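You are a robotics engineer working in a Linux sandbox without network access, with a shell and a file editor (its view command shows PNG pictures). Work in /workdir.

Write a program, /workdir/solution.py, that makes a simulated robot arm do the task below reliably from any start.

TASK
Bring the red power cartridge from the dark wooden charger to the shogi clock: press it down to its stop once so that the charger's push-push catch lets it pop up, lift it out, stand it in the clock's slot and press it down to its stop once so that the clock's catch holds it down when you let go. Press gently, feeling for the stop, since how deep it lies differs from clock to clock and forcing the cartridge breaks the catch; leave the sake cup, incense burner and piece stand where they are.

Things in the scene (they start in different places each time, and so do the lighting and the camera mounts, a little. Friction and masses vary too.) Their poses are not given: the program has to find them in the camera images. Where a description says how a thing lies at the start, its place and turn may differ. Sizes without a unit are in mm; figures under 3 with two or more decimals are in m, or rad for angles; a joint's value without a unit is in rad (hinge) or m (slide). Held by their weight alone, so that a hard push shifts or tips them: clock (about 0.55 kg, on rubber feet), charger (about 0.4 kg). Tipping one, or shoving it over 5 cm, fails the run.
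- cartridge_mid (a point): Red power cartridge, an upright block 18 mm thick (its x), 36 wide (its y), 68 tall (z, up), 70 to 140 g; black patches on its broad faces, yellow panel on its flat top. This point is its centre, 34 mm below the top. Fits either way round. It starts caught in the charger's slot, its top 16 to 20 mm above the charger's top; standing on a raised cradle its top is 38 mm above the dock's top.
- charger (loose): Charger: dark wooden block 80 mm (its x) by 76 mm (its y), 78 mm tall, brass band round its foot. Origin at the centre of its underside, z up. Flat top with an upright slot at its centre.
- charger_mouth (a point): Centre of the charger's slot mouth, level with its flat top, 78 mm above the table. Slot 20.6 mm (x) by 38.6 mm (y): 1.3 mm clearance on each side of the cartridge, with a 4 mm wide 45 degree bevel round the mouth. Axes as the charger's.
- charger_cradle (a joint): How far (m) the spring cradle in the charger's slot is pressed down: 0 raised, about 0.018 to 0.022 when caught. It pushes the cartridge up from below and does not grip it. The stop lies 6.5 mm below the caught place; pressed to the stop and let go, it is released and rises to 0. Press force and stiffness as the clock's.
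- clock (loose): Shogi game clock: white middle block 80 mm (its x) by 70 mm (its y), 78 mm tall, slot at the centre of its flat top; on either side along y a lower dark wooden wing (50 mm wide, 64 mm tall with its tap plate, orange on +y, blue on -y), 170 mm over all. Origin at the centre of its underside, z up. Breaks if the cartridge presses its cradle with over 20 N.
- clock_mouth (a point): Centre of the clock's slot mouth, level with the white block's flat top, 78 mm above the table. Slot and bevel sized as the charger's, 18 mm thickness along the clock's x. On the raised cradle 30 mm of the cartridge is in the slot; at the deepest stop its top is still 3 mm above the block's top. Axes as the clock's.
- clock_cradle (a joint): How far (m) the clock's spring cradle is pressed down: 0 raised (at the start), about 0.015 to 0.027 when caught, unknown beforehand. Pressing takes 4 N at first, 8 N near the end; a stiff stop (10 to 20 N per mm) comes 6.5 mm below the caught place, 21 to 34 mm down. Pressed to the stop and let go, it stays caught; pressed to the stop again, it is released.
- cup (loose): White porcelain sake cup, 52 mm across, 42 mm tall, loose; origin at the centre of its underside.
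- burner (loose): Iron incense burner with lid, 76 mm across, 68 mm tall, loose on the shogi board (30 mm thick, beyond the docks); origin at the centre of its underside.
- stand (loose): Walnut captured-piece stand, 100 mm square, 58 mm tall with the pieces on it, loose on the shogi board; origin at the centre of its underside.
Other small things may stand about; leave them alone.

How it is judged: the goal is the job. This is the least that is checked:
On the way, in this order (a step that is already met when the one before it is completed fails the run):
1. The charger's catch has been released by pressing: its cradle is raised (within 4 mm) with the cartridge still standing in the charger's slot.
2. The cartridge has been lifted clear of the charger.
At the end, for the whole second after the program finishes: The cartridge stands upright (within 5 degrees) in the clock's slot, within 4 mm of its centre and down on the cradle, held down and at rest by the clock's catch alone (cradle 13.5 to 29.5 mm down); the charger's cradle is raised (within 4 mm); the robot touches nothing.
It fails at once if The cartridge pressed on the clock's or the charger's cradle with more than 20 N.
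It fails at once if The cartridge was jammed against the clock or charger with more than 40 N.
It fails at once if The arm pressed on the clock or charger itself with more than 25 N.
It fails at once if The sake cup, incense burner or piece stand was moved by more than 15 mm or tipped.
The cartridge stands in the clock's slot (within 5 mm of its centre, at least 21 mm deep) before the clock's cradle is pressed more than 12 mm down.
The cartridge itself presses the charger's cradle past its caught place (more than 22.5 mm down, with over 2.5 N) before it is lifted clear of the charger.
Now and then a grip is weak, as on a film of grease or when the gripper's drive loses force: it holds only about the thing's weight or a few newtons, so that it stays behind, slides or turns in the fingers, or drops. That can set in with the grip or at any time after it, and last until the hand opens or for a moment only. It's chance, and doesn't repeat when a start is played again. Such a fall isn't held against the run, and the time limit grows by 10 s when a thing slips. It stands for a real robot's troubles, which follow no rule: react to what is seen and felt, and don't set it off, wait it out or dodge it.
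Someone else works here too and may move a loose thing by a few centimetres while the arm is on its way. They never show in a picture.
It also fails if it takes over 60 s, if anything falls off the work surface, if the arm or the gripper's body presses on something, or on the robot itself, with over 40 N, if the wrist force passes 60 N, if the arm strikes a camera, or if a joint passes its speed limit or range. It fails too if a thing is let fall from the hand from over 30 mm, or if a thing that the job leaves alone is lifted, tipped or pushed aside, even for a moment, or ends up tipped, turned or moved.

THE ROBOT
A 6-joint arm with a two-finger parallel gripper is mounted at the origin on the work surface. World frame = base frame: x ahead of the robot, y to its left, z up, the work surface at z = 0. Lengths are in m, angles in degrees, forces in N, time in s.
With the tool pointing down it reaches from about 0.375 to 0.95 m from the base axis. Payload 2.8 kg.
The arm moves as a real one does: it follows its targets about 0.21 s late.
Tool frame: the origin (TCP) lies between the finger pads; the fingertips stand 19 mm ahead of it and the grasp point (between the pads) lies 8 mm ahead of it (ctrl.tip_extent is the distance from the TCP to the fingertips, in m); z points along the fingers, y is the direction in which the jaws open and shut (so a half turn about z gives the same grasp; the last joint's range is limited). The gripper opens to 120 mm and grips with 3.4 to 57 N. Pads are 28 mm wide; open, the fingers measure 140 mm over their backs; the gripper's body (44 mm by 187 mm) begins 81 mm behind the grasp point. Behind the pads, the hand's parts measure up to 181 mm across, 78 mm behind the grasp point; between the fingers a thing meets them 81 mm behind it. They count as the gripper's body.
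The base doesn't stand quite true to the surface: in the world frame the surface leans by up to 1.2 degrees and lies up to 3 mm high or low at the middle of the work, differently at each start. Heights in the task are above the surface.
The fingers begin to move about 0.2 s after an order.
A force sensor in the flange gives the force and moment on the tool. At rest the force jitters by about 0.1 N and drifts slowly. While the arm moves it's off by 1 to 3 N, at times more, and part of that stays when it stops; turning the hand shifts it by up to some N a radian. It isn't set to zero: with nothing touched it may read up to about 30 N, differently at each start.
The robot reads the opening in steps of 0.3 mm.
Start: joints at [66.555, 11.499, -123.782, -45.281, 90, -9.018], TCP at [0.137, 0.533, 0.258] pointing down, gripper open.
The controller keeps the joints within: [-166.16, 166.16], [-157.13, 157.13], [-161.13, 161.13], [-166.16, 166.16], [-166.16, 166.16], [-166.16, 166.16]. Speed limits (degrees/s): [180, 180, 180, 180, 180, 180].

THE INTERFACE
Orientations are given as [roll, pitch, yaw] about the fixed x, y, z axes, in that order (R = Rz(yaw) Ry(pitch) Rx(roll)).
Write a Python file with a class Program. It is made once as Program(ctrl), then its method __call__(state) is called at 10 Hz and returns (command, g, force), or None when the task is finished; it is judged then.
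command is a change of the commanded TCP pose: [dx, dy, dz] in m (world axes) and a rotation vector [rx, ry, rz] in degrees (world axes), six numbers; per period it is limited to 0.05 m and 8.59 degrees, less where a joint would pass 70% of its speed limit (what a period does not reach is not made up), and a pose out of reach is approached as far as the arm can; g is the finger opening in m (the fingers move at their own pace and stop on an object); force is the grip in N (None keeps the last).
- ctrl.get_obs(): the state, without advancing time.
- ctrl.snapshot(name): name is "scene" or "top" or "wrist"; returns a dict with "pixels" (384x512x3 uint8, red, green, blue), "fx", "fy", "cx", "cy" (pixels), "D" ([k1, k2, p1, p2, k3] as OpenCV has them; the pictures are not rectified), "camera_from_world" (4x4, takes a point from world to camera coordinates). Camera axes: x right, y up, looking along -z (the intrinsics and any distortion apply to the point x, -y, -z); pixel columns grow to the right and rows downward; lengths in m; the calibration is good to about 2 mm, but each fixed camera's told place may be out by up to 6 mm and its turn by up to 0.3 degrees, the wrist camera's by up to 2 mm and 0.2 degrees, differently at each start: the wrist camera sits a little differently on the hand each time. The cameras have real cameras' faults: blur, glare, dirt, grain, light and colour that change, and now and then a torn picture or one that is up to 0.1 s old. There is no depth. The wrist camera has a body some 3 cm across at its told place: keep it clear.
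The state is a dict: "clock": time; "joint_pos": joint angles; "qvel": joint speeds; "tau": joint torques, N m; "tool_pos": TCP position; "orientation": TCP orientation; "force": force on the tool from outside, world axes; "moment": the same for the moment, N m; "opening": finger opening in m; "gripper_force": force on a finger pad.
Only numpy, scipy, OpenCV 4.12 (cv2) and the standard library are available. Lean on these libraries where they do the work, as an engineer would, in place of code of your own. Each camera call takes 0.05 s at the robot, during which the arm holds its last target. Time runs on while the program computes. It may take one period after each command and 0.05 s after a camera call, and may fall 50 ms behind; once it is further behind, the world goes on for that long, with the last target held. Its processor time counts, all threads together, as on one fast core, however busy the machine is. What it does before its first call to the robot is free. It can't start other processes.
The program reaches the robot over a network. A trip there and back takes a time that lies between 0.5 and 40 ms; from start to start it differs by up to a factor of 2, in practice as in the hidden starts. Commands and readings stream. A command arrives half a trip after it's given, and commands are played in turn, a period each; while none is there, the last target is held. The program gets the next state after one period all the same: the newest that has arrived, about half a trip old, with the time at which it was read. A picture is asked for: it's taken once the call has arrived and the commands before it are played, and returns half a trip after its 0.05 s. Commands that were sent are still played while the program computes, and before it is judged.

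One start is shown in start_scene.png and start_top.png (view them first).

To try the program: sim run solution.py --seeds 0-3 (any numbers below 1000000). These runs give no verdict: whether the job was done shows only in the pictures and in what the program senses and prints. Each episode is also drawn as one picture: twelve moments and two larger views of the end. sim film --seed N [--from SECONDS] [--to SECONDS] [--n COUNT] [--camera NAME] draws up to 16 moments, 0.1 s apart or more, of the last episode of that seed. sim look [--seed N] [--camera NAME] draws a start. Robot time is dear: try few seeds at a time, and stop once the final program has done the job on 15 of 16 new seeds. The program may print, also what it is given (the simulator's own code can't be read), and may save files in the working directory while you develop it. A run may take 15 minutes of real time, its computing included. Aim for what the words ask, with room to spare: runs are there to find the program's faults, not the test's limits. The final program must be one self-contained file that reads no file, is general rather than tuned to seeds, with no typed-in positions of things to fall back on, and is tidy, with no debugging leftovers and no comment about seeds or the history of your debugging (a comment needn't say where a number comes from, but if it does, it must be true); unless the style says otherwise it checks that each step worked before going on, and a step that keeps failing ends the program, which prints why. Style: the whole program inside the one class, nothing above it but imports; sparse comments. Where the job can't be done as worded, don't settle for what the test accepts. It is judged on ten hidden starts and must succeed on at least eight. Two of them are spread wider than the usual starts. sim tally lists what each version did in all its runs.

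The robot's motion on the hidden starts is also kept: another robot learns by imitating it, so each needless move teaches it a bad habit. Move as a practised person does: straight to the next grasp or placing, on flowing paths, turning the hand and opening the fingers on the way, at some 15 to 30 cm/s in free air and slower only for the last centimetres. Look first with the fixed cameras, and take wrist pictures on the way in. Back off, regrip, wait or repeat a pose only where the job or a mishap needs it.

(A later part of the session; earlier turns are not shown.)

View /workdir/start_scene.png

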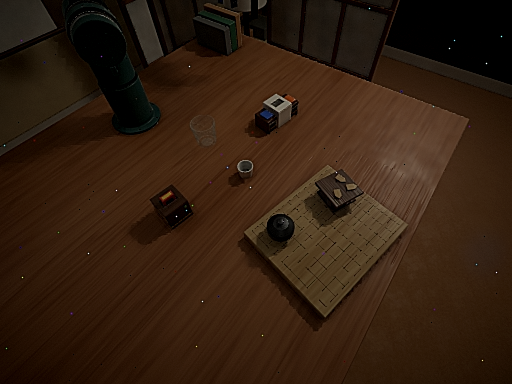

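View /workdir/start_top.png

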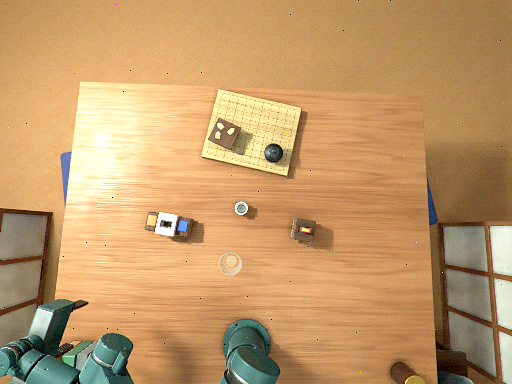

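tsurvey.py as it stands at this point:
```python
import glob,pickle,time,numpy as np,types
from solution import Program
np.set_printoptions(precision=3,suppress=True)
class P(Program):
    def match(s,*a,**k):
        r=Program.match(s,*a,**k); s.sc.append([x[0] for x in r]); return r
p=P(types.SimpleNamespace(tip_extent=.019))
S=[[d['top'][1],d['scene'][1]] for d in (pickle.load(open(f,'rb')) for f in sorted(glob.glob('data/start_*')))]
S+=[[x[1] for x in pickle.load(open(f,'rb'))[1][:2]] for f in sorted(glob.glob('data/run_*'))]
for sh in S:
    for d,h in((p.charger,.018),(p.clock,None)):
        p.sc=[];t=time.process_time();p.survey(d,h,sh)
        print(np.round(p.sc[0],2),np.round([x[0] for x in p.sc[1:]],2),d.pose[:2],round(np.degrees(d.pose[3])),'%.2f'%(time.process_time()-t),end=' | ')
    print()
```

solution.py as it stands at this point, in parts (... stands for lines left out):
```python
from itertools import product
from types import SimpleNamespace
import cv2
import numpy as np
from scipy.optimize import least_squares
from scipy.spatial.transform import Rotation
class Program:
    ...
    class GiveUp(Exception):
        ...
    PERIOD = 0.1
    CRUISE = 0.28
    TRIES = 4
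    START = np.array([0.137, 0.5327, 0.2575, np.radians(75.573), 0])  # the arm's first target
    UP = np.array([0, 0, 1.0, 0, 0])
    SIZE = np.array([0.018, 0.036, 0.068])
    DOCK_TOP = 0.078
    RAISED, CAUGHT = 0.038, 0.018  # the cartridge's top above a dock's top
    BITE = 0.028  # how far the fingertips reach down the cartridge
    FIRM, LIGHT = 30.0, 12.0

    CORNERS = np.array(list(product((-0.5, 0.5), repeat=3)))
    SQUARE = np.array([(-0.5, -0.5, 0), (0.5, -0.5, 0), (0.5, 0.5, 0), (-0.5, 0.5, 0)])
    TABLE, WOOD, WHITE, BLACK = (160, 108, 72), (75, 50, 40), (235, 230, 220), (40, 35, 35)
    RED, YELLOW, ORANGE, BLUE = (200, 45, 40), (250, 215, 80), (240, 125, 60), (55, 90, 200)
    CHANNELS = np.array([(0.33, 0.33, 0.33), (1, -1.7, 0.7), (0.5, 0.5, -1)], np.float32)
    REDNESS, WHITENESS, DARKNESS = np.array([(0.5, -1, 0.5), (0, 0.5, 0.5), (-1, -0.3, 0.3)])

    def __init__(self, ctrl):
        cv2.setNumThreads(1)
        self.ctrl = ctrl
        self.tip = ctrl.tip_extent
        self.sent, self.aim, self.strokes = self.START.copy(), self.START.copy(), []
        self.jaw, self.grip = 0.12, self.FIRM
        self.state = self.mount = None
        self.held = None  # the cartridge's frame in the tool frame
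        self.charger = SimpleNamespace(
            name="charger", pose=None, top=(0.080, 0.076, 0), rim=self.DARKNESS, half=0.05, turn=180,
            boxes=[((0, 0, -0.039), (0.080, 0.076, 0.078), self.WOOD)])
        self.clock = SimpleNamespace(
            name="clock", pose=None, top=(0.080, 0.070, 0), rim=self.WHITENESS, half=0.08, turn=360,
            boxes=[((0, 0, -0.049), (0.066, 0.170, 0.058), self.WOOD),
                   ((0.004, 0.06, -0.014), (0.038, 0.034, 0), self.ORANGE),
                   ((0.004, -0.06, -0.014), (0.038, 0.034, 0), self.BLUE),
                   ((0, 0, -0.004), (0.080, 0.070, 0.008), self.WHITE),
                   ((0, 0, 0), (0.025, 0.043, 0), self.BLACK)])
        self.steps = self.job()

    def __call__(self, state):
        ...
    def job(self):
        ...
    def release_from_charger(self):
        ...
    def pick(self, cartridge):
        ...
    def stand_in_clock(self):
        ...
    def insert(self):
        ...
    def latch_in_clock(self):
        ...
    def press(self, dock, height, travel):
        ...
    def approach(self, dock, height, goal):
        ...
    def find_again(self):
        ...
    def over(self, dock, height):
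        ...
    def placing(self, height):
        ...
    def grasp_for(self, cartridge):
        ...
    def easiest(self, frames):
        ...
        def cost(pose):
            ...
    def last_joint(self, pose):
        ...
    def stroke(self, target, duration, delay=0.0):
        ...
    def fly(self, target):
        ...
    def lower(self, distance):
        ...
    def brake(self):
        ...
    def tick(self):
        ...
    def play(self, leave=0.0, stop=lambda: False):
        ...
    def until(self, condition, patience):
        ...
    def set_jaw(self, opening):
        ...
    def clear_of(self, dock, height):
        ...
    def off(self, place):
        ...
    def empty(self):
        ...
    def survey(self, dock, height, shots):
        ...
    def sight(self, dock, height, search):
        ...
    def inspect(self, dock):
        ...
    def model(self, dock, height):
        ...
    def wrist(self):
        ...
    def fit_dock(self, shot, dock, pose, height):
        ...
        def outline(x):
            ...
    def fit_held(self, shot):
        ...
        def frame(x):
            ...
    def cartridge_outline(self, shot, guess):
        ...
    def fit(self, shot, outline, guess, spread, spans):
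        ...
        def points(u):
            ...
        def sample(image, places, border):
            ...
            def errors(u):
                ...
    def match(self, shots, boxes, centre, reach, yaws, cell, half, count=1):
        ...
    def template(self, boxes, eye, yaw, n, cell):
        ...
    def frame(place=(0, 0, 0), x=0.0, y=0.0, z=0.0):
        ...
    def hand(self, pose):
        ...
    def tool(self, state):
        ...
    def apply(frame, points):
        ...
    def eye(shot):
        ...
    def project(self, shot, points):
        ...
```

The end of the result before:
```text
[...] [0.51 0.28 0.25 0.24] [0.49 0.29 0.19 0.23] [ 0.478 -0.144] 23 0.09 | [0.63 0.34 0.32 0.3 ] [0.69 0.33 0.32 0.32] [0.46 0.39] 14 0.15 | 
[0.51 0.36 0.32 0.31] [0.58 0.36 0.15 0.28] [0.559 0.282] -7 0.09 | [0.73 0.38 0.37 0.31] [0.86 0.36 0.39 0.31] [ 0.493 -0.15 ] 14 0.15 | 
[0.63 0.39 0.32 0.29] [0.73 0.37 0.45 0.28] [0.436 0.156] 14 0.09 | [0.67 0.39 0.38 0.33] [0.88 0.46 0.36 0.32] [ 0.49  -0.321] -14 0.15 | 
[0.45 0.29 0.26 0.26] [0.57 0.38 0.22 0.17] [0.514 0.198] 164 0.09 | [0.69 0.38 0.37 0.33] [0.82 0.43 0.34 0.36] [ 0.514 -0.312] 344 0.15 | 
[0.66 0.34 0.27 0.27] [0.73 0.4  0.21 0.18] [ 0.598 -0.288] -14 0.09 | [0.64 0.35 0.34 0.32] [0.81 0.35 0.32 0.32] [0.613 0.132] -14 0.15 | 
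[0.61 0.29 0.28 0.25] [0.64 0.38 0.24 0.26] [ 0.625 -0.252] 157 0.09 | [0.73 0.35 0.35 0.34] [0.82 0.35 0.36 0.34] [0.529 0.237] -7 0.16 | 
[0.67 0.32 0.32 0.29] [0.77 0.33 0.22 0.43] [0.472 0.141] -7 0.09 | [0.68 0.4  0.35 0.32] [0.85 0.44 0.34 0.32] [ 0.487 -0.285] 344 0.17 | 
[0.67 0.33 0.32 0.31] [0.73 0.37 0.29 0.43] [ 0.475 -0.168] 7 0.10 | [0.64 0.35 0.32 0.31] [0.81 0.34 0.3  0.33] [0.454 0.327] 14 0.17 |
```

```bash
cd /workdir; cat > tv.py <<'E'
import glob,pickle,time,numpy as np,types,itertools
from solution import Program
class P(Program):
    def match(s,*a,**k):
        r=Program.match(s,*a,**k); s.sc.append(r[0]); return r
p=P(types.SimpleNamespace(tip_extent=.019))
S=[[d['top'][1],d['scene'][1]] for d in (pickle.load(open(f,'rb')) for f in sorted(glob.glob('data/start_*')))]
T=[]
for sh in S: p.sc=[];p.survey(p.charger,.018,sh);T.append(p.charger.pose)
for half,side,red,yb in itertools.product((.05,.064),((75,50,40),(45,28,22)),(1,1.8),(1,.4)):
    p.charger.half=half; p.charger.boxes=[((0,0,-.039),(.08,.076,.078),side),((0,0,0),(.08,.076,0),(85,58,45))]
    p.CHANNELS=Program.CHANNELS*np.float32([[1],[red],[yb]])
    m=[]
    for sh,t in zip(S,T):
        p.sc=[];p.survey(p.charger,.018,sh)
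        ok=[np.linalg.norm(q[:2]-t[:2])<.02 for _,q in p.sc[1:]]; v=np.array([a for a,_ in p.sc[1:]])
        m.append(max(v[ok],default=0)-max(v[~np.array(ok)]))
    print(half,side,red,yb,np.round(sorted(m)[:4],2),round(np.mean(m),2))
E
OMP_NUM_THREADS=1 python3 tv.py
```

```text
0.05 (75, 50, 40) 1 1 [0.05 0.19 0.21 0.21] 0.28
0.05 (75, 50, 40) 1 0.4 [0.07 0.17 0.17 0.2 ] 0.28
0.05 (75, 50, 40) 1.8 1 [0.12 0.17 0.21 0.25] 0.35
0.05 (75, 50, 40) 1.8 0.4 [0.15 0.16 0.2  0.25] 0.36
0.05 (45, 28, 22) 1 1 [0.08 0.21 0.21 0.24] 0.31
0.05 (45, 28, 22) 1 0.4 [0.1  0.16 0.2  0.26] 0.29
0.05 (45, 28, 22) 1.8 1 [0.13 0.2  0.23 0.3 ] 0.36
0.05 (45, 28, 22) 1.8 0.4 [0.16 0.2  0.22 0.3 ] 0.37
0.064 (75, 50, 40) 1 1 [0.15 0.2  0.21 0.27] 0.29
0.064 (75, 50, 40) 1 0.4 [0.11 0.15 0.18 0.23] 0.25
0.064 (75, 50, 40) 1.8 1 [0.18 0.2  0.21 0.29] 0.35
0.064 (75, 50, 40) 1.8 0.4 [0.15 0.19 0.21 0.27] 0.33
0.064 (45, 28, 22) 1 1 [0.19 0.22 0.25 0.25] 0.31
0.064 (45, 28, 22) 1 0.4 [0.08 0.19 0.22 0.24] 0.27
0.064 (45, 28, 22) 1.8 1 [0.21 0.21 0.31 0.32] 0.35
0.064 (45, 28, 22) 1.8 0.4 [0.14 0.21 0.28 0.3 ] 0.33
```

```bash
cd /workdir; python3 - <<'E'
s=open('solution.py').read()
s=s.replace("half=0.05, turn=180","half=0.064, turn=180").replace("boxes=[((0, 0, -0.039), (0.080, 0.076, 0.078), self.WOOD)])","boxes=[((0, 0, -0.039), (0.080, 0.076, 0.078), (45, 28, 22)),\n                   ((0, 0, 0), (0.080, 0.076, 0), self.WOOD)])").replace("(1, -1.7, 0.7)","(1.8, -3, 1.2)")
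open('solution.py','w').write(s)
E
OMP_NUM_THREADS=1 python3 tsurvey.py | cut -d'|' -f2; cat solution.py wrap.txt > dev.py; sim run dev.py --seeds 0; python3 show.py esp
```

View /workdir/t.png

```text
 [0.66 0.35 0.32 0.29] [0.78 0.33 0.27 0.29] [0.385 0.249] 16 0.18 
 [0.72 0.35 0.32 0.32] [0.81 0.39 0.32 0.31] [ 0.532 -0.165] 344 0.19 
 [0.66 0.36 0.36 0.33] [0.87 0.35 0.39 0.29] [ 0.499 -0.231] 344 0.19 
 [0.84 0.34 0.32 0.32] [0.85 0.34 0.32 0.33] [0.424 0.288] 0 0.18 
 [0.72 0.32 0.31 0.3 ] [0.82 0.33 0.3  0.31] [0.541 0.186] -7 0.18 
 [0.7  0.37 0.35 0.34] [0.89 0.4  0.33 0.34] [ 0.565 -0.195] 344 0.19 
 [0.77 0.34 0.34 0.28] [0.83 0.33 0.38 0.28] [ 0.568 -0.234] -7 0.18 
 [0.73 0.33 0.32 0.31] [0.84 0.34 0.31 0.33] [0.46  0.153] -14 0.18 
 [0.59 0.31 0.29 0.28] [0.65 0.3  0.28 0.29] [0.46 0.39] 14 0.19 
 [0.72 0.36 0.35 0.3 ] [0.86 0.34 0.38 0.3 ] [ 0.493 -0.15 ] 14 0.18 
 [0.67 0.37 0.34 0.31] [0.88 0.43 0.33 0.31] [ 0.49  -0.321] -14 0.18 
 [0.66 0.35 0.34 0.32] [0.78 0.4  0.33 0.32] [ 0.514 -0.312] 344 0.19 
 [0.65 0.34 0.32 0.31] [0.81 0.33 0.32 0.32] [0.613 0.132] -14 0.19 
 [0.72 0.33 0.32 0.32] [0.81 0.33 0.32 0.33] [0.529 0.237] -7 0.18 
 [0.67 0.37 0.33 0.31] [0.85 0.41 0.32 0.31] [ 0.487 -0.285] 344 0.19 
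 [0.64 0.34 0.3  0.29] [0.8  0.32 0.28 0.28] [0.454 0.327] 14 0.19 
seed 0: ran (30.83 s, 0.31 s of it while the program computed)
  peaks (forces smoothed over 0.04 s; joint_speed as a share of its limit): {'wrist_N': 18.14, 'joint_speed': 0.33}
  printed:
    The cartridge met the slot's rim.
    The cartridge met the slot's rim.
    Done: the clock's catch holds the cartridge.
    run_215022552
seed 0 drawn, picture: /workdir/pics/film_18_0.png
1 run
== data/run_215022552.pkl
m0.44 m0.56 m0.36 m0.29 m0.16 m0.73 m0.81 m0.39 m0.33 m0.32 m0.61 2.8 pic3 fit_dock 1.00 [555.1, 363.1, 85.7, 147.5, -0.0, 0.2]
3.3 pic4 fit_dock 1.00 [555.2, 363.7, 85.8, 155.7, 0.0, -0.4]
m0.18 m0.52 m0.59 m0.64 m0.73 8.4 pic5 fit_dock 1.00 [554.9, 363.7, 87.3, 148.8, -0.4, 0.2]
13.1 pic6 fit_held 0.90 [-0.5, 1.0, 3.2, 15.3]
m0.48 13.1 pic6 fit_dock 0.79 [534.0, -163.4, 81.6, 5934.5, 0.0, 0.0]
13.6 pic7 fit_held 0.85 [0.0, 0.0, 0.1, 1.9]
13.6 pic7 fit_dock 0.79 [534.3, -163.2, 81.1, 5936.3, 0.0, 0.0]
16.4 pic8 fit_held 0.90 [0.0, -0.0, -0.2, -2.7]
m0.51 16.4 pic8 fit_dock 0.81 [534.0, -159.9, 81.1, 5938.0, 0.0, 0.0]
16.9 pic9 fit_held 0.85 [0.1, 0.0, -0.1, 2.5]
16.9 pic9 fit_dock 0.80 [534.2, -159.4, 81.1, 5939.1, 0.0, 0.0]
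19.7 pic10 fit_held 0.93 [-0.1, -0.0, 0.1, -2.7]
m0.52 19.7 pic10 fit_dock 0.97 [532.5, -160.0, 81.3, 5937.5, 0.0, 0.0]
20.3 pic11 fit_held 0.90 [0.1, 0.0, -0.2, 1.7]
20.3 pic11 fit_dock 0.93 [532.5, -160.0, 81.3, 5941.4, 0.0, 0.0]
m0.45 m0.56 m0.59 m0.61 m0.75 23.2 pic12 fit_dock 0.88 [532.8, -159.0, 81.6, 5938.2, -0.3, -1.1]
m0.51 m0.61 m0.62 m0.63 m0.61 29.5 pic13 fit_dock 0.94 [533.7, -156.3, 81.4, 5940.7, -0.4, -3.9]

press 3.5s z10.6/-0.2 xy4.4 d7.3 | pick 2.0s z1.4/-2.3 xy2.3 | insert 1.4s z17.6/-2.5 xy8.1 | insert 1.4s z18.9/-2.3 xy8.5 | insert 1.8s z1.4/-0.2 xy0.7 | press 4.8s z10.6/-0.7 xy1.5 d22.3 q6 96 pics 14
```

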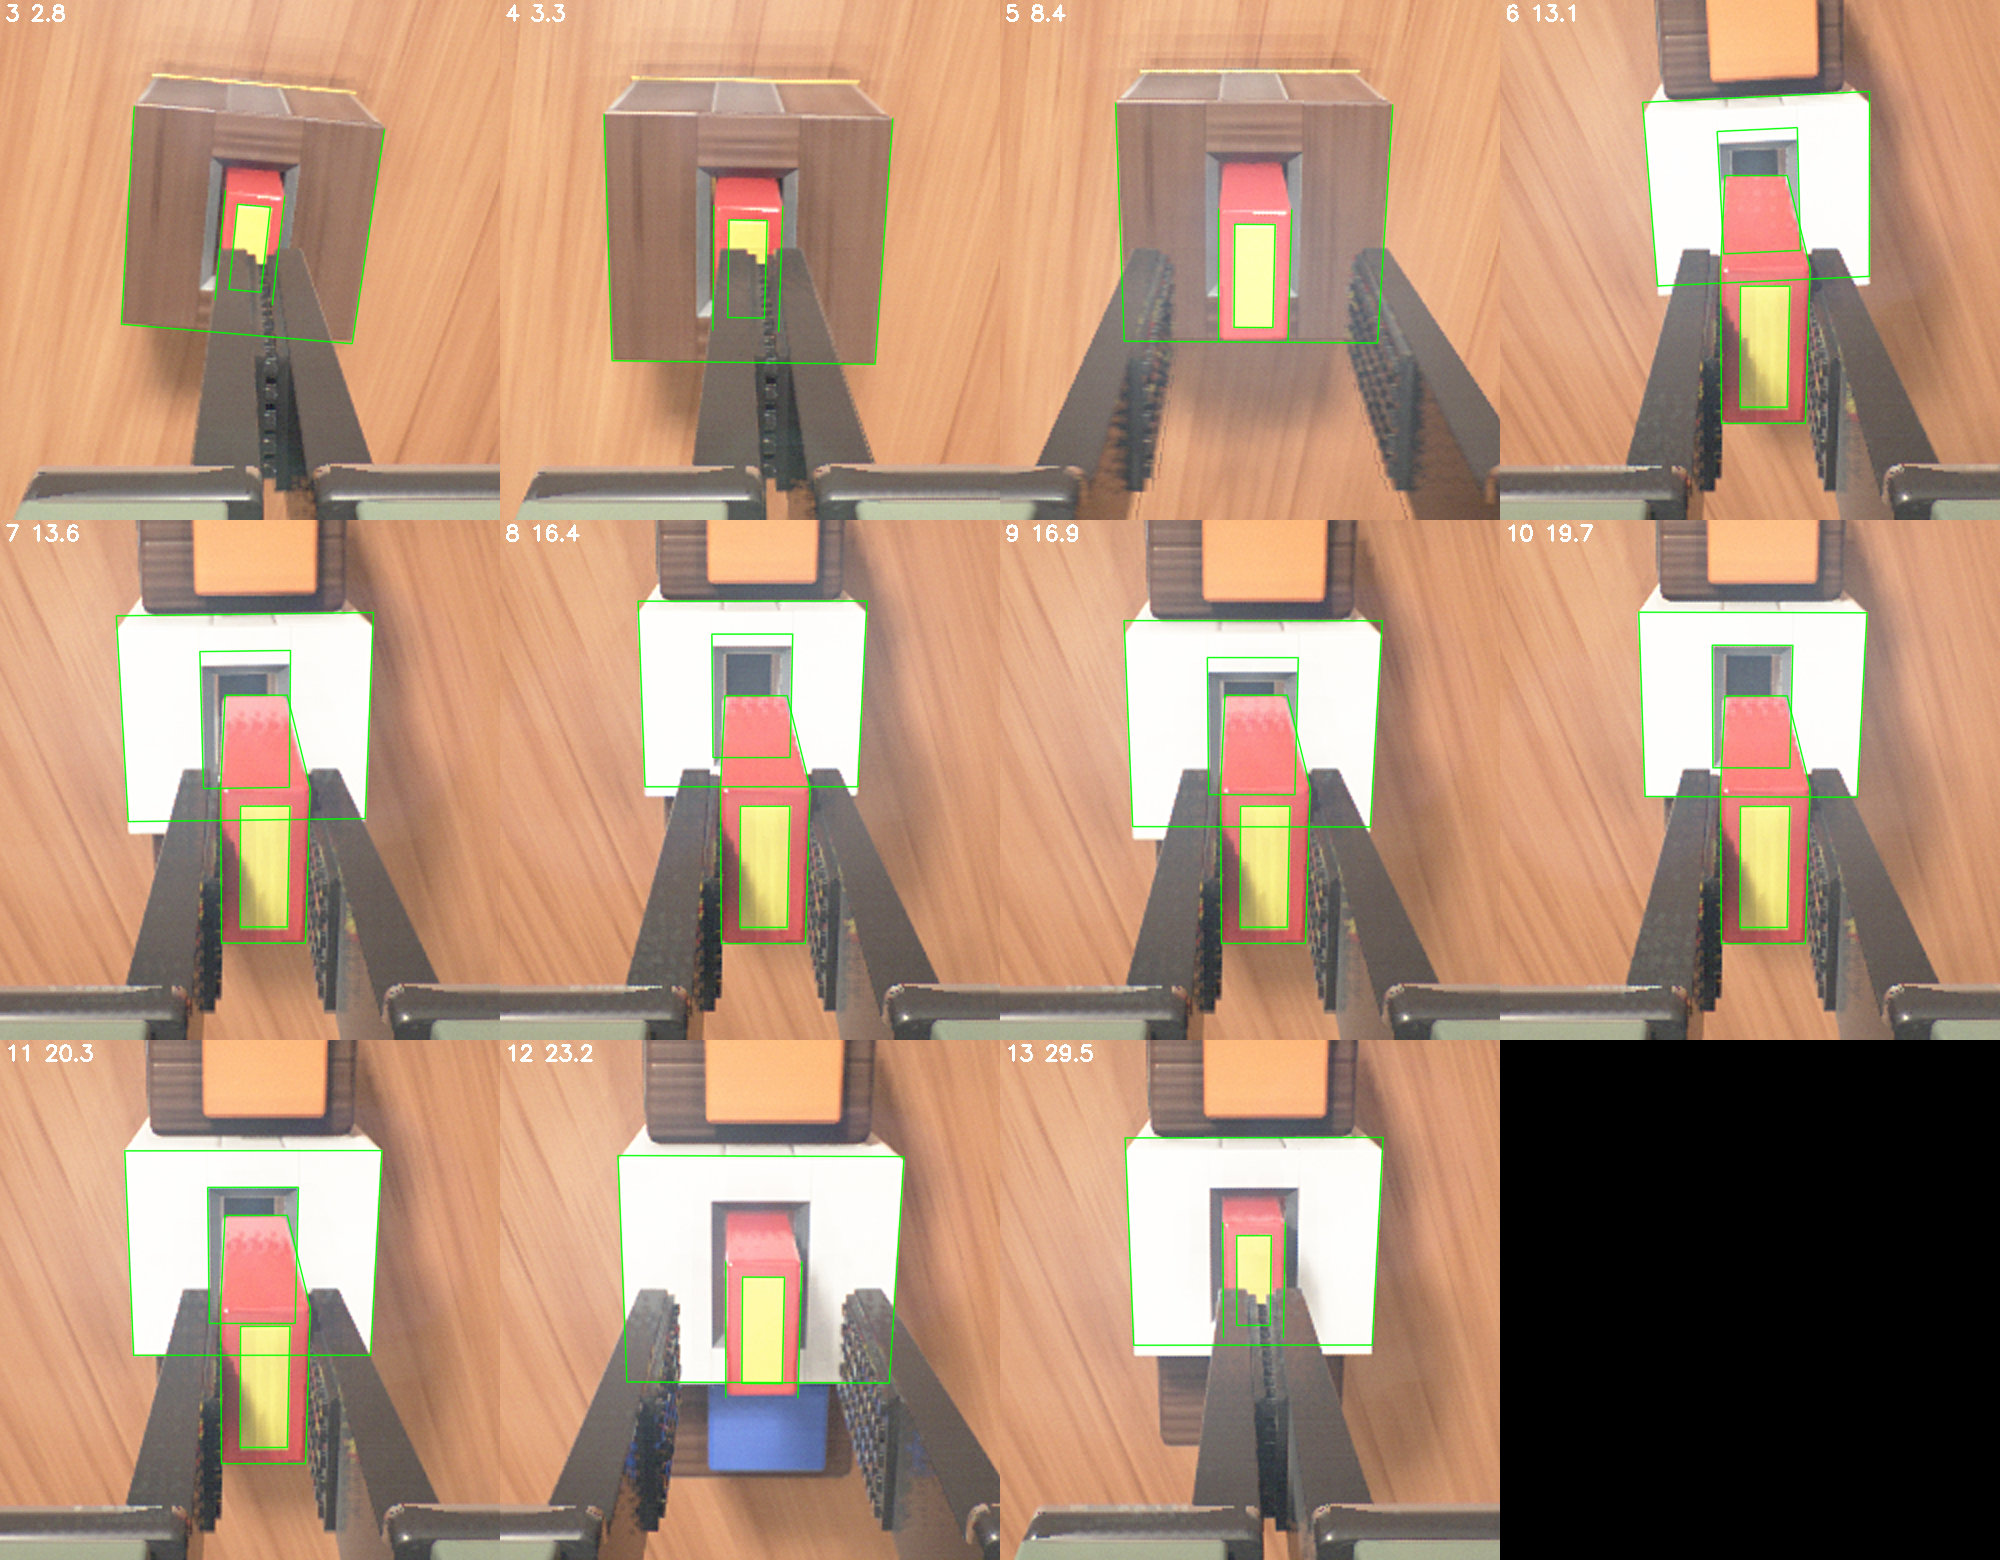

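```bash
cd /workdir; python3 show.py l | awk '($1>2.3&&$1<11.2)||($1>20.2)' | cut -c1-130
```

```text
== data/run_215022552.pkl
2.38 e_from_charger/approach/play [489.5 343.4 186.4] [-65.3 -26.8  12.8] [-0.8  4.6 -7.9] 0.6 0.0
2.48 e_from_charger/approach/play [515.  353.5 182.2] [-44.  -18.5  10.6] [-0.3  5.1 -8.3] 0.6 0.0
2.58 e_from_charger/approach/play [534.5 361.7 178.8] [-24.5 -10.3  11.4] [-0.1  4.8 -7.7] 0.6 0.0
2.67 e_from_charger/approach/play [547.  367.1 176.3] [-12.   -4.9  15. ] [ 0.1  5.3 -8.1] 0.6 0.0
2.77 e_from_charger/approach/play [553.5 370.  173.2] [-5.  -0.7 18.9] [-0.1  5.  -8.2] 0.6 0.0
2.93 e_from_charger/approach/play [555.4 370.5 163.5] [-1.6  3.  15.9] [-0.   5.1 -8. ] 0.6 0.0
3.03 e_from_charger/approach/play [556.7 370.8 159.4] [ 1.   6.3 17.4] [-0.1  4.6 -7.4] 0.6 0.0
3.13 e_from_charger/approach/play [559.  370.6 155.7] [ 3.9  7.5 17.6] [-0.7  4.8 -8.2] 0.6 0.0
3.23 e_from_charger/approach/play [559.8 368.8 151.2] [ 4.7  5.7 14.6] [ 0.4  4.7 -7.4] 0.6 0.0
3.33 e_from_charger/approach/play [557.  365.6 143.8] [1.9 2.3 8.6] [ 0.   4.7 -8.4] 0.6 0.0
3.49 e_from_charger/approach/play [555.8 363.7 138.6] [0.7 0.2 6.4] [-0.2  5.4 -7.6] 0.6 0.0
3.59 e_from_charger/approach/play [555.7 363.6 137.4] [ 0.5 -0.1  6.5] [-0.2  5.4 -7.6] 0.6 0.0
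3.69 release_from_charger/press [555.7 363.6 135.5] [ 0.5 -0.1  5.5] [ 0.   5.  -7.7] 0.6 0.0
3.79 release_from_charger/press [555.4 363.4 132.9] [ 0.2 -0.3  5.5] [ 0.1  4.8 -7.7] 0.6 0.0
3.89 release_from_charger/press [555.4 363.4 131.3] [ 0.2 -0.3  5.5] [ 0.1  4.9 -7.9] 0.6 0.0
3.99 release_from_charger/press [555.6 363.5 129.9] [ 0.4 -0.2  5.5] [ 0.   5.4 -7.3] 0.6 0.0
4.09 release_from_charger/press [555.4 363.4 127.8] [ 0.2 -0.3  5.5] [ 0.   5.3 -7.7] 0.6 0.0
4.19 release_from_charger/press [555.4 363.4 126. ] [ 0.2 -0.3  5.5] [ 0.   4.9 -7.6] 0.6 0.0
4.29 release_from_charger/press [555.5 363.5 124.4] [ 0.3 -0.2  5.5] [ 0.1  5.1 -7.7] 0.6 0.0
4.39 release_from_charger/press [556.  363.7 123.3] [0.8 0.  4.6] [-0.6  4.6 -4.7] 0.6 1.5
4.49 release_from_charger/press [556.5 364.  122.4] [1.3 0.3 3.9] [-1.   4.4 -2. ] 0.6 2.9
4.59 release_from_charger/press [556.3 363.9 121. ] [1.1 0.2 2.6] [-0.8  4.3 -2.3] 0.6 2.8
4.69 release_from_charger/press [556.4 363.9 120.4] [1.2 0.2 2.3] [-1.2  4.1 -2. ] 0.6 2.8
4.79 release_from_charger/press [556.5 364.  120.1] [1.3 0.3 2.2] [-1.1  4.1 -2.1] 0.6 2.8
4.89 release_from_charger/press [556.5 364.  119.9] [1.3 0.3 2.2] [-1.   4.2 -2.1] 0.6 2.9
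4.99 release_from_charger/press [556.6 364.  119.8] [1.4 0.3 2.3] [-1.   3.9 -1.6] 0.6 3.0
5.09 release_from_charger/press [556.6 364.  119.6] [1.4 0.3 2.3] [-1.2  4.2 -1.7] 0.6 3.0
5.19 release_from_charger/press [556.6 364.  119.4] [1.4 0.3 2.3] [-1.3  3.9 -1.5] 0.6 3.1
5.29 release_from_charger/press [556.6 364.  119.2] [1.4 0.3 2.3] [-1.3  4.  -1.3] 0.6 3.1
5.39 release_from_charger/press [556.6 364.  119. ] [1.4 0.3 2.3] [-1.3  4.1 -1.4] 0.6 3.1
5.49 release_from_charger/press [556.6 364.  118.8] [1.4 0.3 2.3] [-1.   3.9 -1.2] 0.6 3.1
5.59 release_from_charger/press [556.6 364.  118.6] [1.4 0.3 2.3] [-1.6  4.1 -1.5] 0.6 3.1
5.69 release_from_charger/press [556.7 364.  118.5] [1.5 0.3 2.4] [-1.3  3.9 -1.4] 0.6 3.1
5.79 release_from_charger/press [556.7 364.1 118.2] [1.5 0.4 2.3] [-1.1  3.7 -1.1] 0.6 3.1
5.89 release_from_charger/press [556.7 364.1 118.1] [1.5 0.4 2.3] [-1.4  4.  -1.3] 0.6 3.1
5.99 release_from_charger/press [556.7 364.1 117.9] [1.5 0.4 2.4] [-1.   4.4 -1.5] 0.6 3.1
6.09 release_from_charger/press [556.7 364.  117.7] [1.5 0.3 2.4] [-1.   4.  -1.4] 0.6 3.2
6.19 release_from_charger/press [556.7 364.1 117.5] [1.5 0.4 2.4] [-1.1  4.  -1.6] 0.6 3.2
6.29 release_from_charger/press [556.7 364.1 117.3] [1.5 0.4 2.4] [-1.2  3.8 -1.4] 0.6 3.2
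6.39 release_from_charger/press [556.7 364.1 117.1] [1.5 0.4 2.4] [-1.   3.9 -1.2] 0.6 3.2
6.49 release_from_charger/press [556.8 364.1 116.9] [1.6 0.4 2.4] [-1.   4.1 -1.4] 0.6 3.2
6.59 release_from_charger/press [556.8 364.1 116.7] [1.6 0.4 2.4] [-1.1  4.2 -1.3] 0.6 3.2
6.69 release_from_charger/press [556.8 364.1 116.6] [1.6 0.4 2.4] [-1.   4.2 -1.1] 0.6 3.2
6.79 release_from_charger/press [556.8 364.1 116.4] [1.6 0.4 2.5] [-1.1  4.2 -1.2] 0.6 3.2
6.89 release_from_charger/press [556.9 364.1 116.3] [1.7 0.4 2.6] [-1.1  4.  -0.3] 0.6 3.5
6.99 release_from_charger/press [557.  364.2 116.2] [1.8 0.4 2.7] [-1.3  4.1  0.1] 0.6 3.8
7.09 release_from_charger/press [557.  364.2 116.2] [1.8 0.5 2.9] [-2.5  3.8  0.9] 0.6 4.3
7.19 release_from_charger/play [557.  364.2 116.1] [1.8 0.5 0.7] [-3.   3.3  2.3] 0.6 4.9
7.29 release_from_charger/play [557.  364.3 116.1] [ 1.8  0.6 -5.1] [-4.   3.3  3. ] 0.6 5.4
7.39 release_from_charger/play [557.  364.3 116.1] [  1.8   0.5 -13.4] [-3.7  3.   2.9] 0.6 5.2
7.49 release_from_charger/play [557.  364.2 116.1] [  1.8   0.5 -22.6] [-2.4  3.9  0.8] 0.6 4.3
7.59 release_from_charger/play [555.7 363.7 118.3] [  0.5  -0.  -28.7] [-0.4  4.9 -5.3] 0.6 1.7
7.69 release_from_charger/play [555.  363.3 125.6] [ -0.2  -0.4 -27.2] [ 0.5  5.8 -7.2] 0.6 0.5
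7.79 release_from_charger/play [554.3 362.8 134.7] [ -0.9  -0.9 -20.2] [ 0.4  5.3 -8.2] 0.6 0.0
7.89 _from_charger/clear_of/until [553.6 362.7 142.8] [ -1.6  -1.  -12.1] [ 0.4  5.3 -7.8] 0.6 0.0
7.99 e_from_charger/set_jaw/until [553.1 362.3 148.2] [-2.1 -1.4 -6.6] [-0.3  4.5 -8. ] 0.6 0.0
8.09 e_from_charger/set_jaw/until [553.7 362.6 151.5] [-1.5 -1.1 -3.4] [ 0.1  5.3 -7.8] 0.6 0.0
8.19 e_from_charger/set_jaw/until [554.3 363.  153.1] [-0.9 -0.7 -1.7] [ 0.1  5.2 -7.9] 0.6 0.0
8.29 e_from_charger/set_jaw/until [554.6 363.  153.7] [-0.6 -0.7 -1.1] [-0.   4.9 -8.2] 16.1 0.0
8.39 pick/play [554.9 363.2 154.1] [-0.3 -0.5  1.2] [-0.2  4.6 -7.9] 40.0 0.0
8.56 pick/play [555.2 363.3 154.5] [ 0.1 -0.4  6.9] [ 0.1  4.9 -7.9] 45.8 0.0
8.66 pick/play [555.1 363.3 154.5] [ 0.2 -0.4 14.6] [-0.2  4.8 -8.3] 45.8 0.0
8.76 pick/play [555.2 363.4 154.5] [ 0.5 -0.4 23.2] [-0.1  4.8 -8. ] 46.1 0.0
8.86 pick/play [556.8 364.1 151.3] [ 2.1  0.3 27.8] [-0.2  4.8 -7.5] 46.1 0.0
8.96 pick/play [557.1 364.3 143.2] [ 2.6  0.5 25. ] [-0.2  4.3 -7.6] 46.1 0.0
9.06 pick/play [557.7 364.6 135. ] [ 3.2  0.7 18.7] [-0.3  4.9 -7.3] 46.1 0.0
9.16 pick/until [556.3 363.9 126.2] [1.8 0.  9.9] [ 0.5  5.2 -7.8] 46.1 0.0
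9.26 pick/until [555.5 363.4 120.4] [ 0.9 -0.4  4.1] [ 0.   4.9 -7.6] 46.1 0.0
9.36 pick/until [555.4 363.4 118. ] [ 0.8 -0.4  1.7] [ 0.4  5.3 -7.7] 46.1 0.0
9.46 pick/until [555.4 363.4 117.3] [ 0.8 -0.4  1. ] [ 0.2  5.  -7.6] 46.1 0.0
9.56 pick/until [555.3 363.4 117. ] [ 0.7 -0.5  0.7] [ 0.5  5.1 -7.6] 46.1 0.0
9.66 pick/until [555.2 363.3 116.7] [ 0.6 -0.5  0.4] [ 0.3  4.6 -7.6] 30.4 0.0
9.76 pick [555.1 363.3 116.6] [ 0.6 -0.5  0.3] [ 0.   4.6 -7.1] 17.8 29.9
9.86 pick/play [555.  363.6 116.7] [ 0.4 -0.2 -1.3] [ 0.1  4.5 -7.1] 17.8 29.9
9.96 pick/play [555.  363.7 116.7] [ 0.4 -0.2 -6.4] [ 0.6  4.  -6.6] 17.8 29.9
10.06 pick/play [554.9 363.8 116.7] [  0.4  -0.1 -14.3] [ 0.9  4.4 -6.7] 17.8 29.9
10.16 pick/play [554.8 363.9 116.7] [  0.2   0.  -24.5] [ 0.9  4.9 -8.1] 17.8 29.9
10.26 pick/play [553.5 363.3 119.6] [ -1.1  -0.5 -33.1] [ -0.2   5.  -10.3] 17.8 29.9
10.36 pick/play [553.4 363.4 128.6] [ -1.2  -0.4 -36.2] [ 0.2  4.4 -9.4] 17.8 29.9
10.46 stand_in_clock/approach/play [553.2 362.9 139.1] [  1.2   2.2 -37.3] [  2.1   5.3 -10.2] 17.8 29.9
10.56 stand_in_clock/approach/play [551.3 362.4 149.2] [  6.7  10.7 -37.3] [-0.2  4.8 -9.9] 17.8 29.9
10.66 stand_in_clock/approach/play [551.5 362.3 162.1] [ 18.8  25.2 -32.1] [ 1.5  4.2 -9. ] 17.8 29.9
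10.76 stand_in_clock/approach/play [551.  362.1 177.3] [ 33.8  44.4 -21.7] [ 0.6  5.3 -8.2] 17.8 29.9
10.86 stand_in_clock/approach/play [544.3 354.9 188.9] [ 45.1  60.5 -11.6] [ 0.6  5.6 -9. ] 17.8 29.9
10.96 stand_in_clock/approach/play [532.1 340.5 195.5] [51.7 72.  -4.7] [ 1.9  5.9 -9.1] 17.8 29.9
11.06 stand_in_clock/approach/play [516.4 321.1 199. ] [53.9 80.  -0.8] [ 1.2  5.8 -9. ] 17.8 29.9
11.16 stand_in_clock/approach/play [500.3 298.6 201.8] [53.5 85.2  2.3] [ 0.1  6.4 -9.5] 17.8 29.9
20.26 stand_in_clock/approach/play [ 532.9 -157.5  165. ] [1.2 1.6 9.1] [ 3.2  4.9 -9.2] 17.8 29.9
20.42 stand_in_clock/approach/play [ 532.4 -157.8  159.3] [0.8 1.4 6.5] [ 3.1  4.7 -9. ] 17.8 29.9
20.52 stand_in_clock/approach/play [ 532.4 -158.5  158. ] [0.8 0.8 6.8] [ 3.1  4.7 -8.7] 17.8 29.9
20.62 stand_in_clock/insert [ 532.4 -158.9  156. ] [0.7 0.5 4.8] [ 3.6  5.  -9. ] 17.8 29.9
20.72 stand_in_clock/insert [ 531.9 -158.9  153.4] [0.3 0.4 4.5] [ 3.2  4.9 -9.1] 18.1 12.0
20.82 stand_in_clock/insert [ 531.8 -159.   151.9] [0.2 0.4 4.5] [ 3.   5.  -8.8] 18.1 12.0
20.92 stand_in_clock/insert [ 532.1 -159.2  151. ] [0.4 0.2 4.5] [ 2.6  5.  -8.9] 18.1 12.0
21.02 stand_in_clock/insert [ 531.9 -159.1  149.2] [0.2 0.3 4.5] [ 2.8  5.2 -8.6] 18.1 12.0
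21.12 stand_in_clock/insert [ 531.8 -159.1  147.7] [0.2 0.3 4.5] [ 3.   5.2 -9. ] 18.1 12.0
21.22 stand_in_clock/insert [ 531.9 -159.1  146.5] [0.3 0.2 4.5] [ 3.5  4.7 -8.2] 18.1 12.0
21.32 stand_in_clock/insert [ 531.7 -159.3  144.9] [0.1 0.1 4.5] [ 2.7  5.5 -9.2] 18.1 12.0
21.42 stand_in_clock/insert [ 531.7 -159.3  143.4] [0.1 0.1 4.5] [ 3.   5.4 -8.5] 18.1 12.0
21.52 stand_in_clock/insert [ 531.8 -159.3  142. ] [0.1 0.  4.5] [ 2.9  5.1 -8.7] 18.1 12.0
21.62 stand_in_clock/insert [ 531.7 -159.4  140.5] [ 0.1 -0.   4.5] [ 3.1  5.2 -9.1] 18.1 12.0
21.72 stand_in_clock/insert [ 531.7 -159.4  139.1] [ 0. -0.  8.] [ 3.3  5.  -9. ] 18.1 12.0
21.82 stand_in_clock/insert [ 531.7 -159.4  137.7] [ 0.1 -0.1 11.6] [ 3.4  5.3 -8.7] 18.1 12.0
21.92 stand_in_clock/insert [ 532.  -159.5  135.3] [ 0.4 -0.2 14.3] [ 3.   5.  -7.8] 18.1 12.0
22.02 stand_in_clock/insert [ 531.8 -159.4  131. ] [ 0.1 -0.1 14.9] [ 3.1  5.1 -8.9] 18.1 12.0
22.12 stand_in_clock/insert [ 531.7 -159.4  126.1] [ 0.  -0.  14.9] [ 3.3  4.7 -8.8] 18.1 12.0
22.22 stand_in_clock/insert [ 531.7 -159.4  121.2] [ 0.1 -0.  10. ] [ 3.1  4.9 -8.8] 18.1 12.0
22.32 stand_in_clock/insert [ 531.7 -159.4  116.3] [ 0.  -0.   5.1] [ 3.3  5.4 -8.5] 18.1 12.0
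22.42 stand_in_clock [ 531.3 -159.2  112.7] [-0.3  0.1  1.5] [ 2.9  5.2 -9.2] 18.1 12.0
22.52 stand_in_clock/play [ 531.6 -159.4  111.8] [-0.1  0.  -1.8] [ 3.1  5.4 -8.7] 18.1 12.0
22.62 stand_in_clock/play [ 531.7 -159.4  111.6] [-0.1  0.1 -8.4] [ 3.1  5.  -8.8] 18.1 12.0
22.72 stand_in_clock/play [ 532.1 -159.5  111.9] [  0.    0.1 -16.8] [ 3.3  4.8 -7.5] 31.8 0.0
22.82 stand_in_clock/play [ 531.4 -159.6  112.5] [ -0.9   0.2 -25. ] [ 3.3  5.6 -9.1] 37.4 0.0
22.92 stand_in_clock/play [ 530.8 -160.   118.5] [ -1.7  -0.  -25.5] [ 2.7  4.8 -8.1] 38.0 0.0
23.02 stand_in_clock/play [ 530.6 -159.6  126.8] [ -1.9   0.4 -19.5] [ 2.5  5.1 -7.9] 38.0 0.0
23.12 tand_in_clock/clear_of/until [ 530.  -159.2  134.6] [ -2.4   0.8 -11.8] [ 2.8  5.1 -8. ] 38.0 0.0
23.22 latch_in_clock/set_jaw/until [ 530.5 -159.3  140.6] [-2.   0.4 -5.7] [ 2.7  5.3 -7.9] 38.0 0.0
23.38 latch_in_clock/set_jaw/until [ 531.7 -159.8  144.9] [-1.1 -0.5 -1.4] [ 2.9  5.2 -8.3] 38.0 0.0
23.48 latch_in_clock/set_jaw/until [ 531.8 -159.8  145.4] [-1.  -0.8 -0.9] [ 3.   4.8 -8.3] 38.0 0.0
23.57 latch_in_clock/set_jaw/until [ 532.1 -159.8  145.7] [-0.7 -0.8 -0.6] [ 3.1  5.  -8.2] 22.5 0.0
23.68 latch_in_clock/press [ 532.2 -159.9  145.9] [-0.6 -0.9  2.1] [ 2.6  4.6 -8.1] 3.5 0.0
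23.77 latch_in_clock/press [ 532.3 -160.   146.1] [-0.5 -1.   4.8] [ 2.9  4.9 -8. ] 0.6 0.0
23.88 latch_in_clock/press [ 532.3 -159.9  146. ] [-0.5 -0.9  7.2] [ 2.9  4.9 -7.6] 0.6 0.0
23.98 latch_in_clock/press [ 532.4 -160.   146. ] [-0.4 -1.   9.7] [ 2.6  4.6 -8.3] 0.6 0.0
24.07 latch_in_clock/press [ 533.1 -160.3  144. ] [ 0.3 -1.3 10.2] [ 3.2  5.1 -8.7] 0.6 0.0
24.18 latch_in_clock/press [ 533.3 -160.4  140.8] [ 0.5 -1.4  9.5] [ 3.1  4.9 -7.6] 0.6 0.0
24.27 latch_in_clock/press [ 533.6 -160.6  137.9] [ 0.8 -1.5  9.1] [ 3.3  4.8 -7.5] 0.6 0.0
24.38 latch_in_clock/press [ 534.7 -160.9  136.1] [ 1.8 -1.9  9.8] [ 2.6  5.3 -3.4] 0.6 1.8
24.48 latch_in_clock/press [ 534.8 -160.9  133.5] [ 2.  -1.9  9.7] [ 1.7  5.5 -3.3] 0.6 2.1
24.57 latch_in_clock/press [ 535.1 -160.9  131. ] [ 2.2 -1.9  9.6] [ 2.6  5.5 -2.8] 0.6 2.3
24.68 latch_in_clock/press [ 534.5 -160.5  128.1] [ 1.7 -1.5  9.3] [ 1.8  5.1 -1.3] 0.6 3.0
24.77 latch_in_clock/press [ 534.6 -160.4  125.7] [ 1.8 -1.4  7.3] [ 1.5  5.  -1.9] 0.6 2.7
24.88 latch_in_clock/press [ 534.4 -160.4  123. ] [ 1.6 -1.4  4.8] [ 1.7  4.9 -2.1] 0.6 2.7
24.98 latch_in_clock/press [ 534.3 -160.3  121. ] [ 1.5 -1.3  3. ] [ 2.2  4.5 -2.5] 0.6 2.6
25.07 latch_in_clock/press [ 534.3 -160.3  120. ] [ 1.5 -1.3  2.2] [ 2.2  4.5 -2.6] 0.6 2.5
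25.18 latch_in_clock/press [ 534.4 -160.3  119.5] [ 1.6 -1.3  1.9] [ 2.1  4.5 -2.6] 0.6 2.5
25.27 latch_in_clock/press [ 534.4 -160.3  119.3] [ 1.6 -1.3  1.9] [ 2.1  4.7 -2.5] 0.6 2.5
25.38 latch_in_clock/press [ 534.4 -160.3  119. ] [ 1.6 -1.3  1.8] [ 2.1  4.7 -2.5] 0.6 2.5
25.48 latch_in_clock/press [ 534.4 -160.3  118.8] [ 1.6 -1.3  1.8] [ 2.3  4.9 -2.7] 0.6 2.5
25.57 latch_in_clock/press [ 534.4 -160.3  118.6] [ 1.6 -1.3  1.8] [ 2.1  4.7 -2.4] 0.6 2.5
25.68 latch_in_clock/press [ 534.4 -160.3  118.4] [ 1.6 -1.3  1.8] [ 2.1  4.7 -2.4] 0.6 2.5
25.77 latch_in_clock/press [ 534.4 -160.3  118.2] [ 1.6 -1.3  1.8] [ 2.1  4.9 -2.2] 0.6 2.6
25.88 latch_in_clock/press [ 534.4 -160.3  118. ] [ 1.6 -1.3  1.8] [ 2.  5. -2.] 0.6 2.6
25.98 latch_in_clock/press [ 534.4 -160.3  117.9] [ 1.6 -1.3  1.9] [ 1.8  4.7 -2. ] 0.6 2.6
26.07 latch_in_clock/press [ 534.4 -160.4  117.7] [ 1.6 -1.3  1.9] [ 2.2  4.7 -2.1] 0.6 2.6
26.18 latch_in_clock/press [ 534.4 -160.3  117.5] [ 1.6 -1.3  1.9] [ 2.1  4.8 -2.2] 0.6 2.6
26.27 latch_in_clock/press [ 534.4 -160.3  117.3] [ 1.6 -1.3  1.9] [ 1.9  4.5 -2.1] 0.6 2.6
26.38 latch_in_clock/press [ 534.5 -160.4  117.1] [ 1.6 -1.4  1.9] [ 2.2  4.6 -2. ] 0.6 2.7
26.48 latch_in_clock/press [ 534.5 -160.4  116.9] [ 1.7 -1.4  2. ] [ 1.8  4.4 -1.8] 0.6 2.8
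26.57 latch_in_clock/press [ 534.5 -160.4  116.8] [ 1.7 -1.4  2. ] [ 2.   4.6 -1.8] 0.6 2.8
26.68 latch_in_clock/press [ 534.5 -160.4  116.6] [ 1.7 -1.4  2. ] [ 1.9  4.7 -1.9] 0.6 2.8
26.77 latch_in_clock/press [ 534.6 -160.4  116.4] [ 1.7 -1.4  2. ] [ 1.8  4.7 -2. ] 0.6 2.8
26.88 latch_in_clock/press [ 534.6 -160.4  116.2] [ 1.8 -1.4  2. ] [ 1.8  4.5 -1.7] 0.6 2.8
26.98 latch_in_clock/press [ 534.6 -160.4  116. ] [ 1.8 -1.4  2. ] [ 1.7  4.6 -1.8] 0.6 2.8
27.07 latch_in_clock/press [ 534.6 -160.4  115.8] [ 1.8 -1.4  2. ] [ 1.8  4.6 -1.9] 0.6 2.9
27.18 latch_in_clock/press [ 534.6 -160.4  115.6] [ 1.8 -1.4  2. ] [ 1.9  4.7 -1.8] 0.6 2.9
27.27 latch_in_clock/press [ 534.6 -160.4  115.4] [ 1.8 -1.4  2. ] [ 2.1  4.7 -1.8] 0.6 2.9
27.38 latch_in_clock/press [ 534.6 -160.4  115.2] [ 1.8 -1.4  2. ] [ 1.9  4.7 -1.8] 0.6 2.9
27.48 latch_in_clock/press [ 534.6 -160.4  115. ] [ 1.8 -1.4  2. ] [ 1.8  5.  -1.7] 0.6 2.9
27.57 latch_in_clock/press [ 534.6 -160.4  114.8] [ 1.8 -1.4  2. ] [ 2.   4.9 -1.7] 0.6 2.9
27.68 latch_in_clock/press [ 534.6 -160.4  114.6] [ 1.8 -1.4  2. ] [ 1.9  5.  -1.8] 0.6 2.9
27.77 latch_in_clock/press [ 534.7 -160.4  114.5] [ 1.9 -1.4  2.1] [ 1.8  4.8 -1.8] 0.6 2.9
27.88 latch_in_clock/press [ 534.6 -160.4  114.3] [ 1.8 -1.4  2.1] [ 1.8  4.8 -1.6] 0.6 3.0
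27.98 latch_in_clock/press [ 534.6 -160.4  114. ] [ 1.8 -1.4  2. ] [ 1.5  5.  -1.8] 0.6 3.0
28.07 latch_in_clock/press [ 534.8 -160.5  114. ] [ 2.  -1.5  2.2] [ 1.7  4.9 -0.5] 0.6 3.3
28.18 latch_in_clock/press [ 534.9 -160.5  114. ] [ 2.1 -1.5  2.4] [ 1.6  5.  -0.2] 0.6 3.6
28.27 latch_in_clock/press [ 535.1 -160.6  113.9] [ 2.2 -1.5  2.5] [1.4 5.1 0.3] 0.6 4.0
28.38 latch_in_clock/press [ 535.2 -160.6  113.9] [ 2.4 -1.6  2.7] [1.6 5.1 1.3] 0.6 4.3
28.48 latch_in_clock/play [ 535.3 -160.6  113.8] [ 2.5 -1.6  0.9] [1.2 5.  1.9] 0.6 4.7
28.57 latch_in_clock/play [ 535.4 -160.7  113.8] [ 2.6 -1.7 -4.1] [1.9 5.3 2.6] 0.6 5.0
28.68 latch_in_clock/play [ 535.4 -160.7  113.8] [  2.6  -1.7 -11.7] [1.5 5.3 2.4] 0.6 4.9
28.77 latch_in_clock/play [ 535.3 -160.7  113.9] [  2.5  -1.7 -20.9] [1.8 5.4 0.1] 0.6 4.0
28.88 latch_in_clock/play [ 533.8 -160.   116.2] [  1.   -1.  -28.6] [ 2.2  4.2 -5.6] 0.6 1.5
28.98 latch_in_clock/play [ 532.6 -159.3  122.6] [ -0.2  -0.3 -31.4] [ 3.4  5.7 -8.7] 0.6 0.0
29.07 latch_in_clock/play [ 532.4 -159.3  132.6] [ -0.4  -0.3 -29.1] [ 3.8  4.4 -7.9] 0.6 0.0
29.18 latch_in_clock/play [ 531.4 -158.5  142.1] [ -1.4   0.5 -24.5] [ 3.4  4.4 -8.3] 0.6 0.0
29.27 latch_in_clock/play [ 530.3 -157.7  150.6] [ -2.5   1.3 -17.8] [ 2.8  4.9 -8.2] 0.6 0.0
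29.38 atch_in_clock/clear_of/until [ 531.  -158.   158.4] [-1.8  1.  -9.9] [ 2.5  4.7 -8. ] 0.6 0.0
29.48  [ 532.  -158.5  164.1] [-0.8  0.5 -4.2] [ 3.4  5.  -8.2] 0.6 0.0
```

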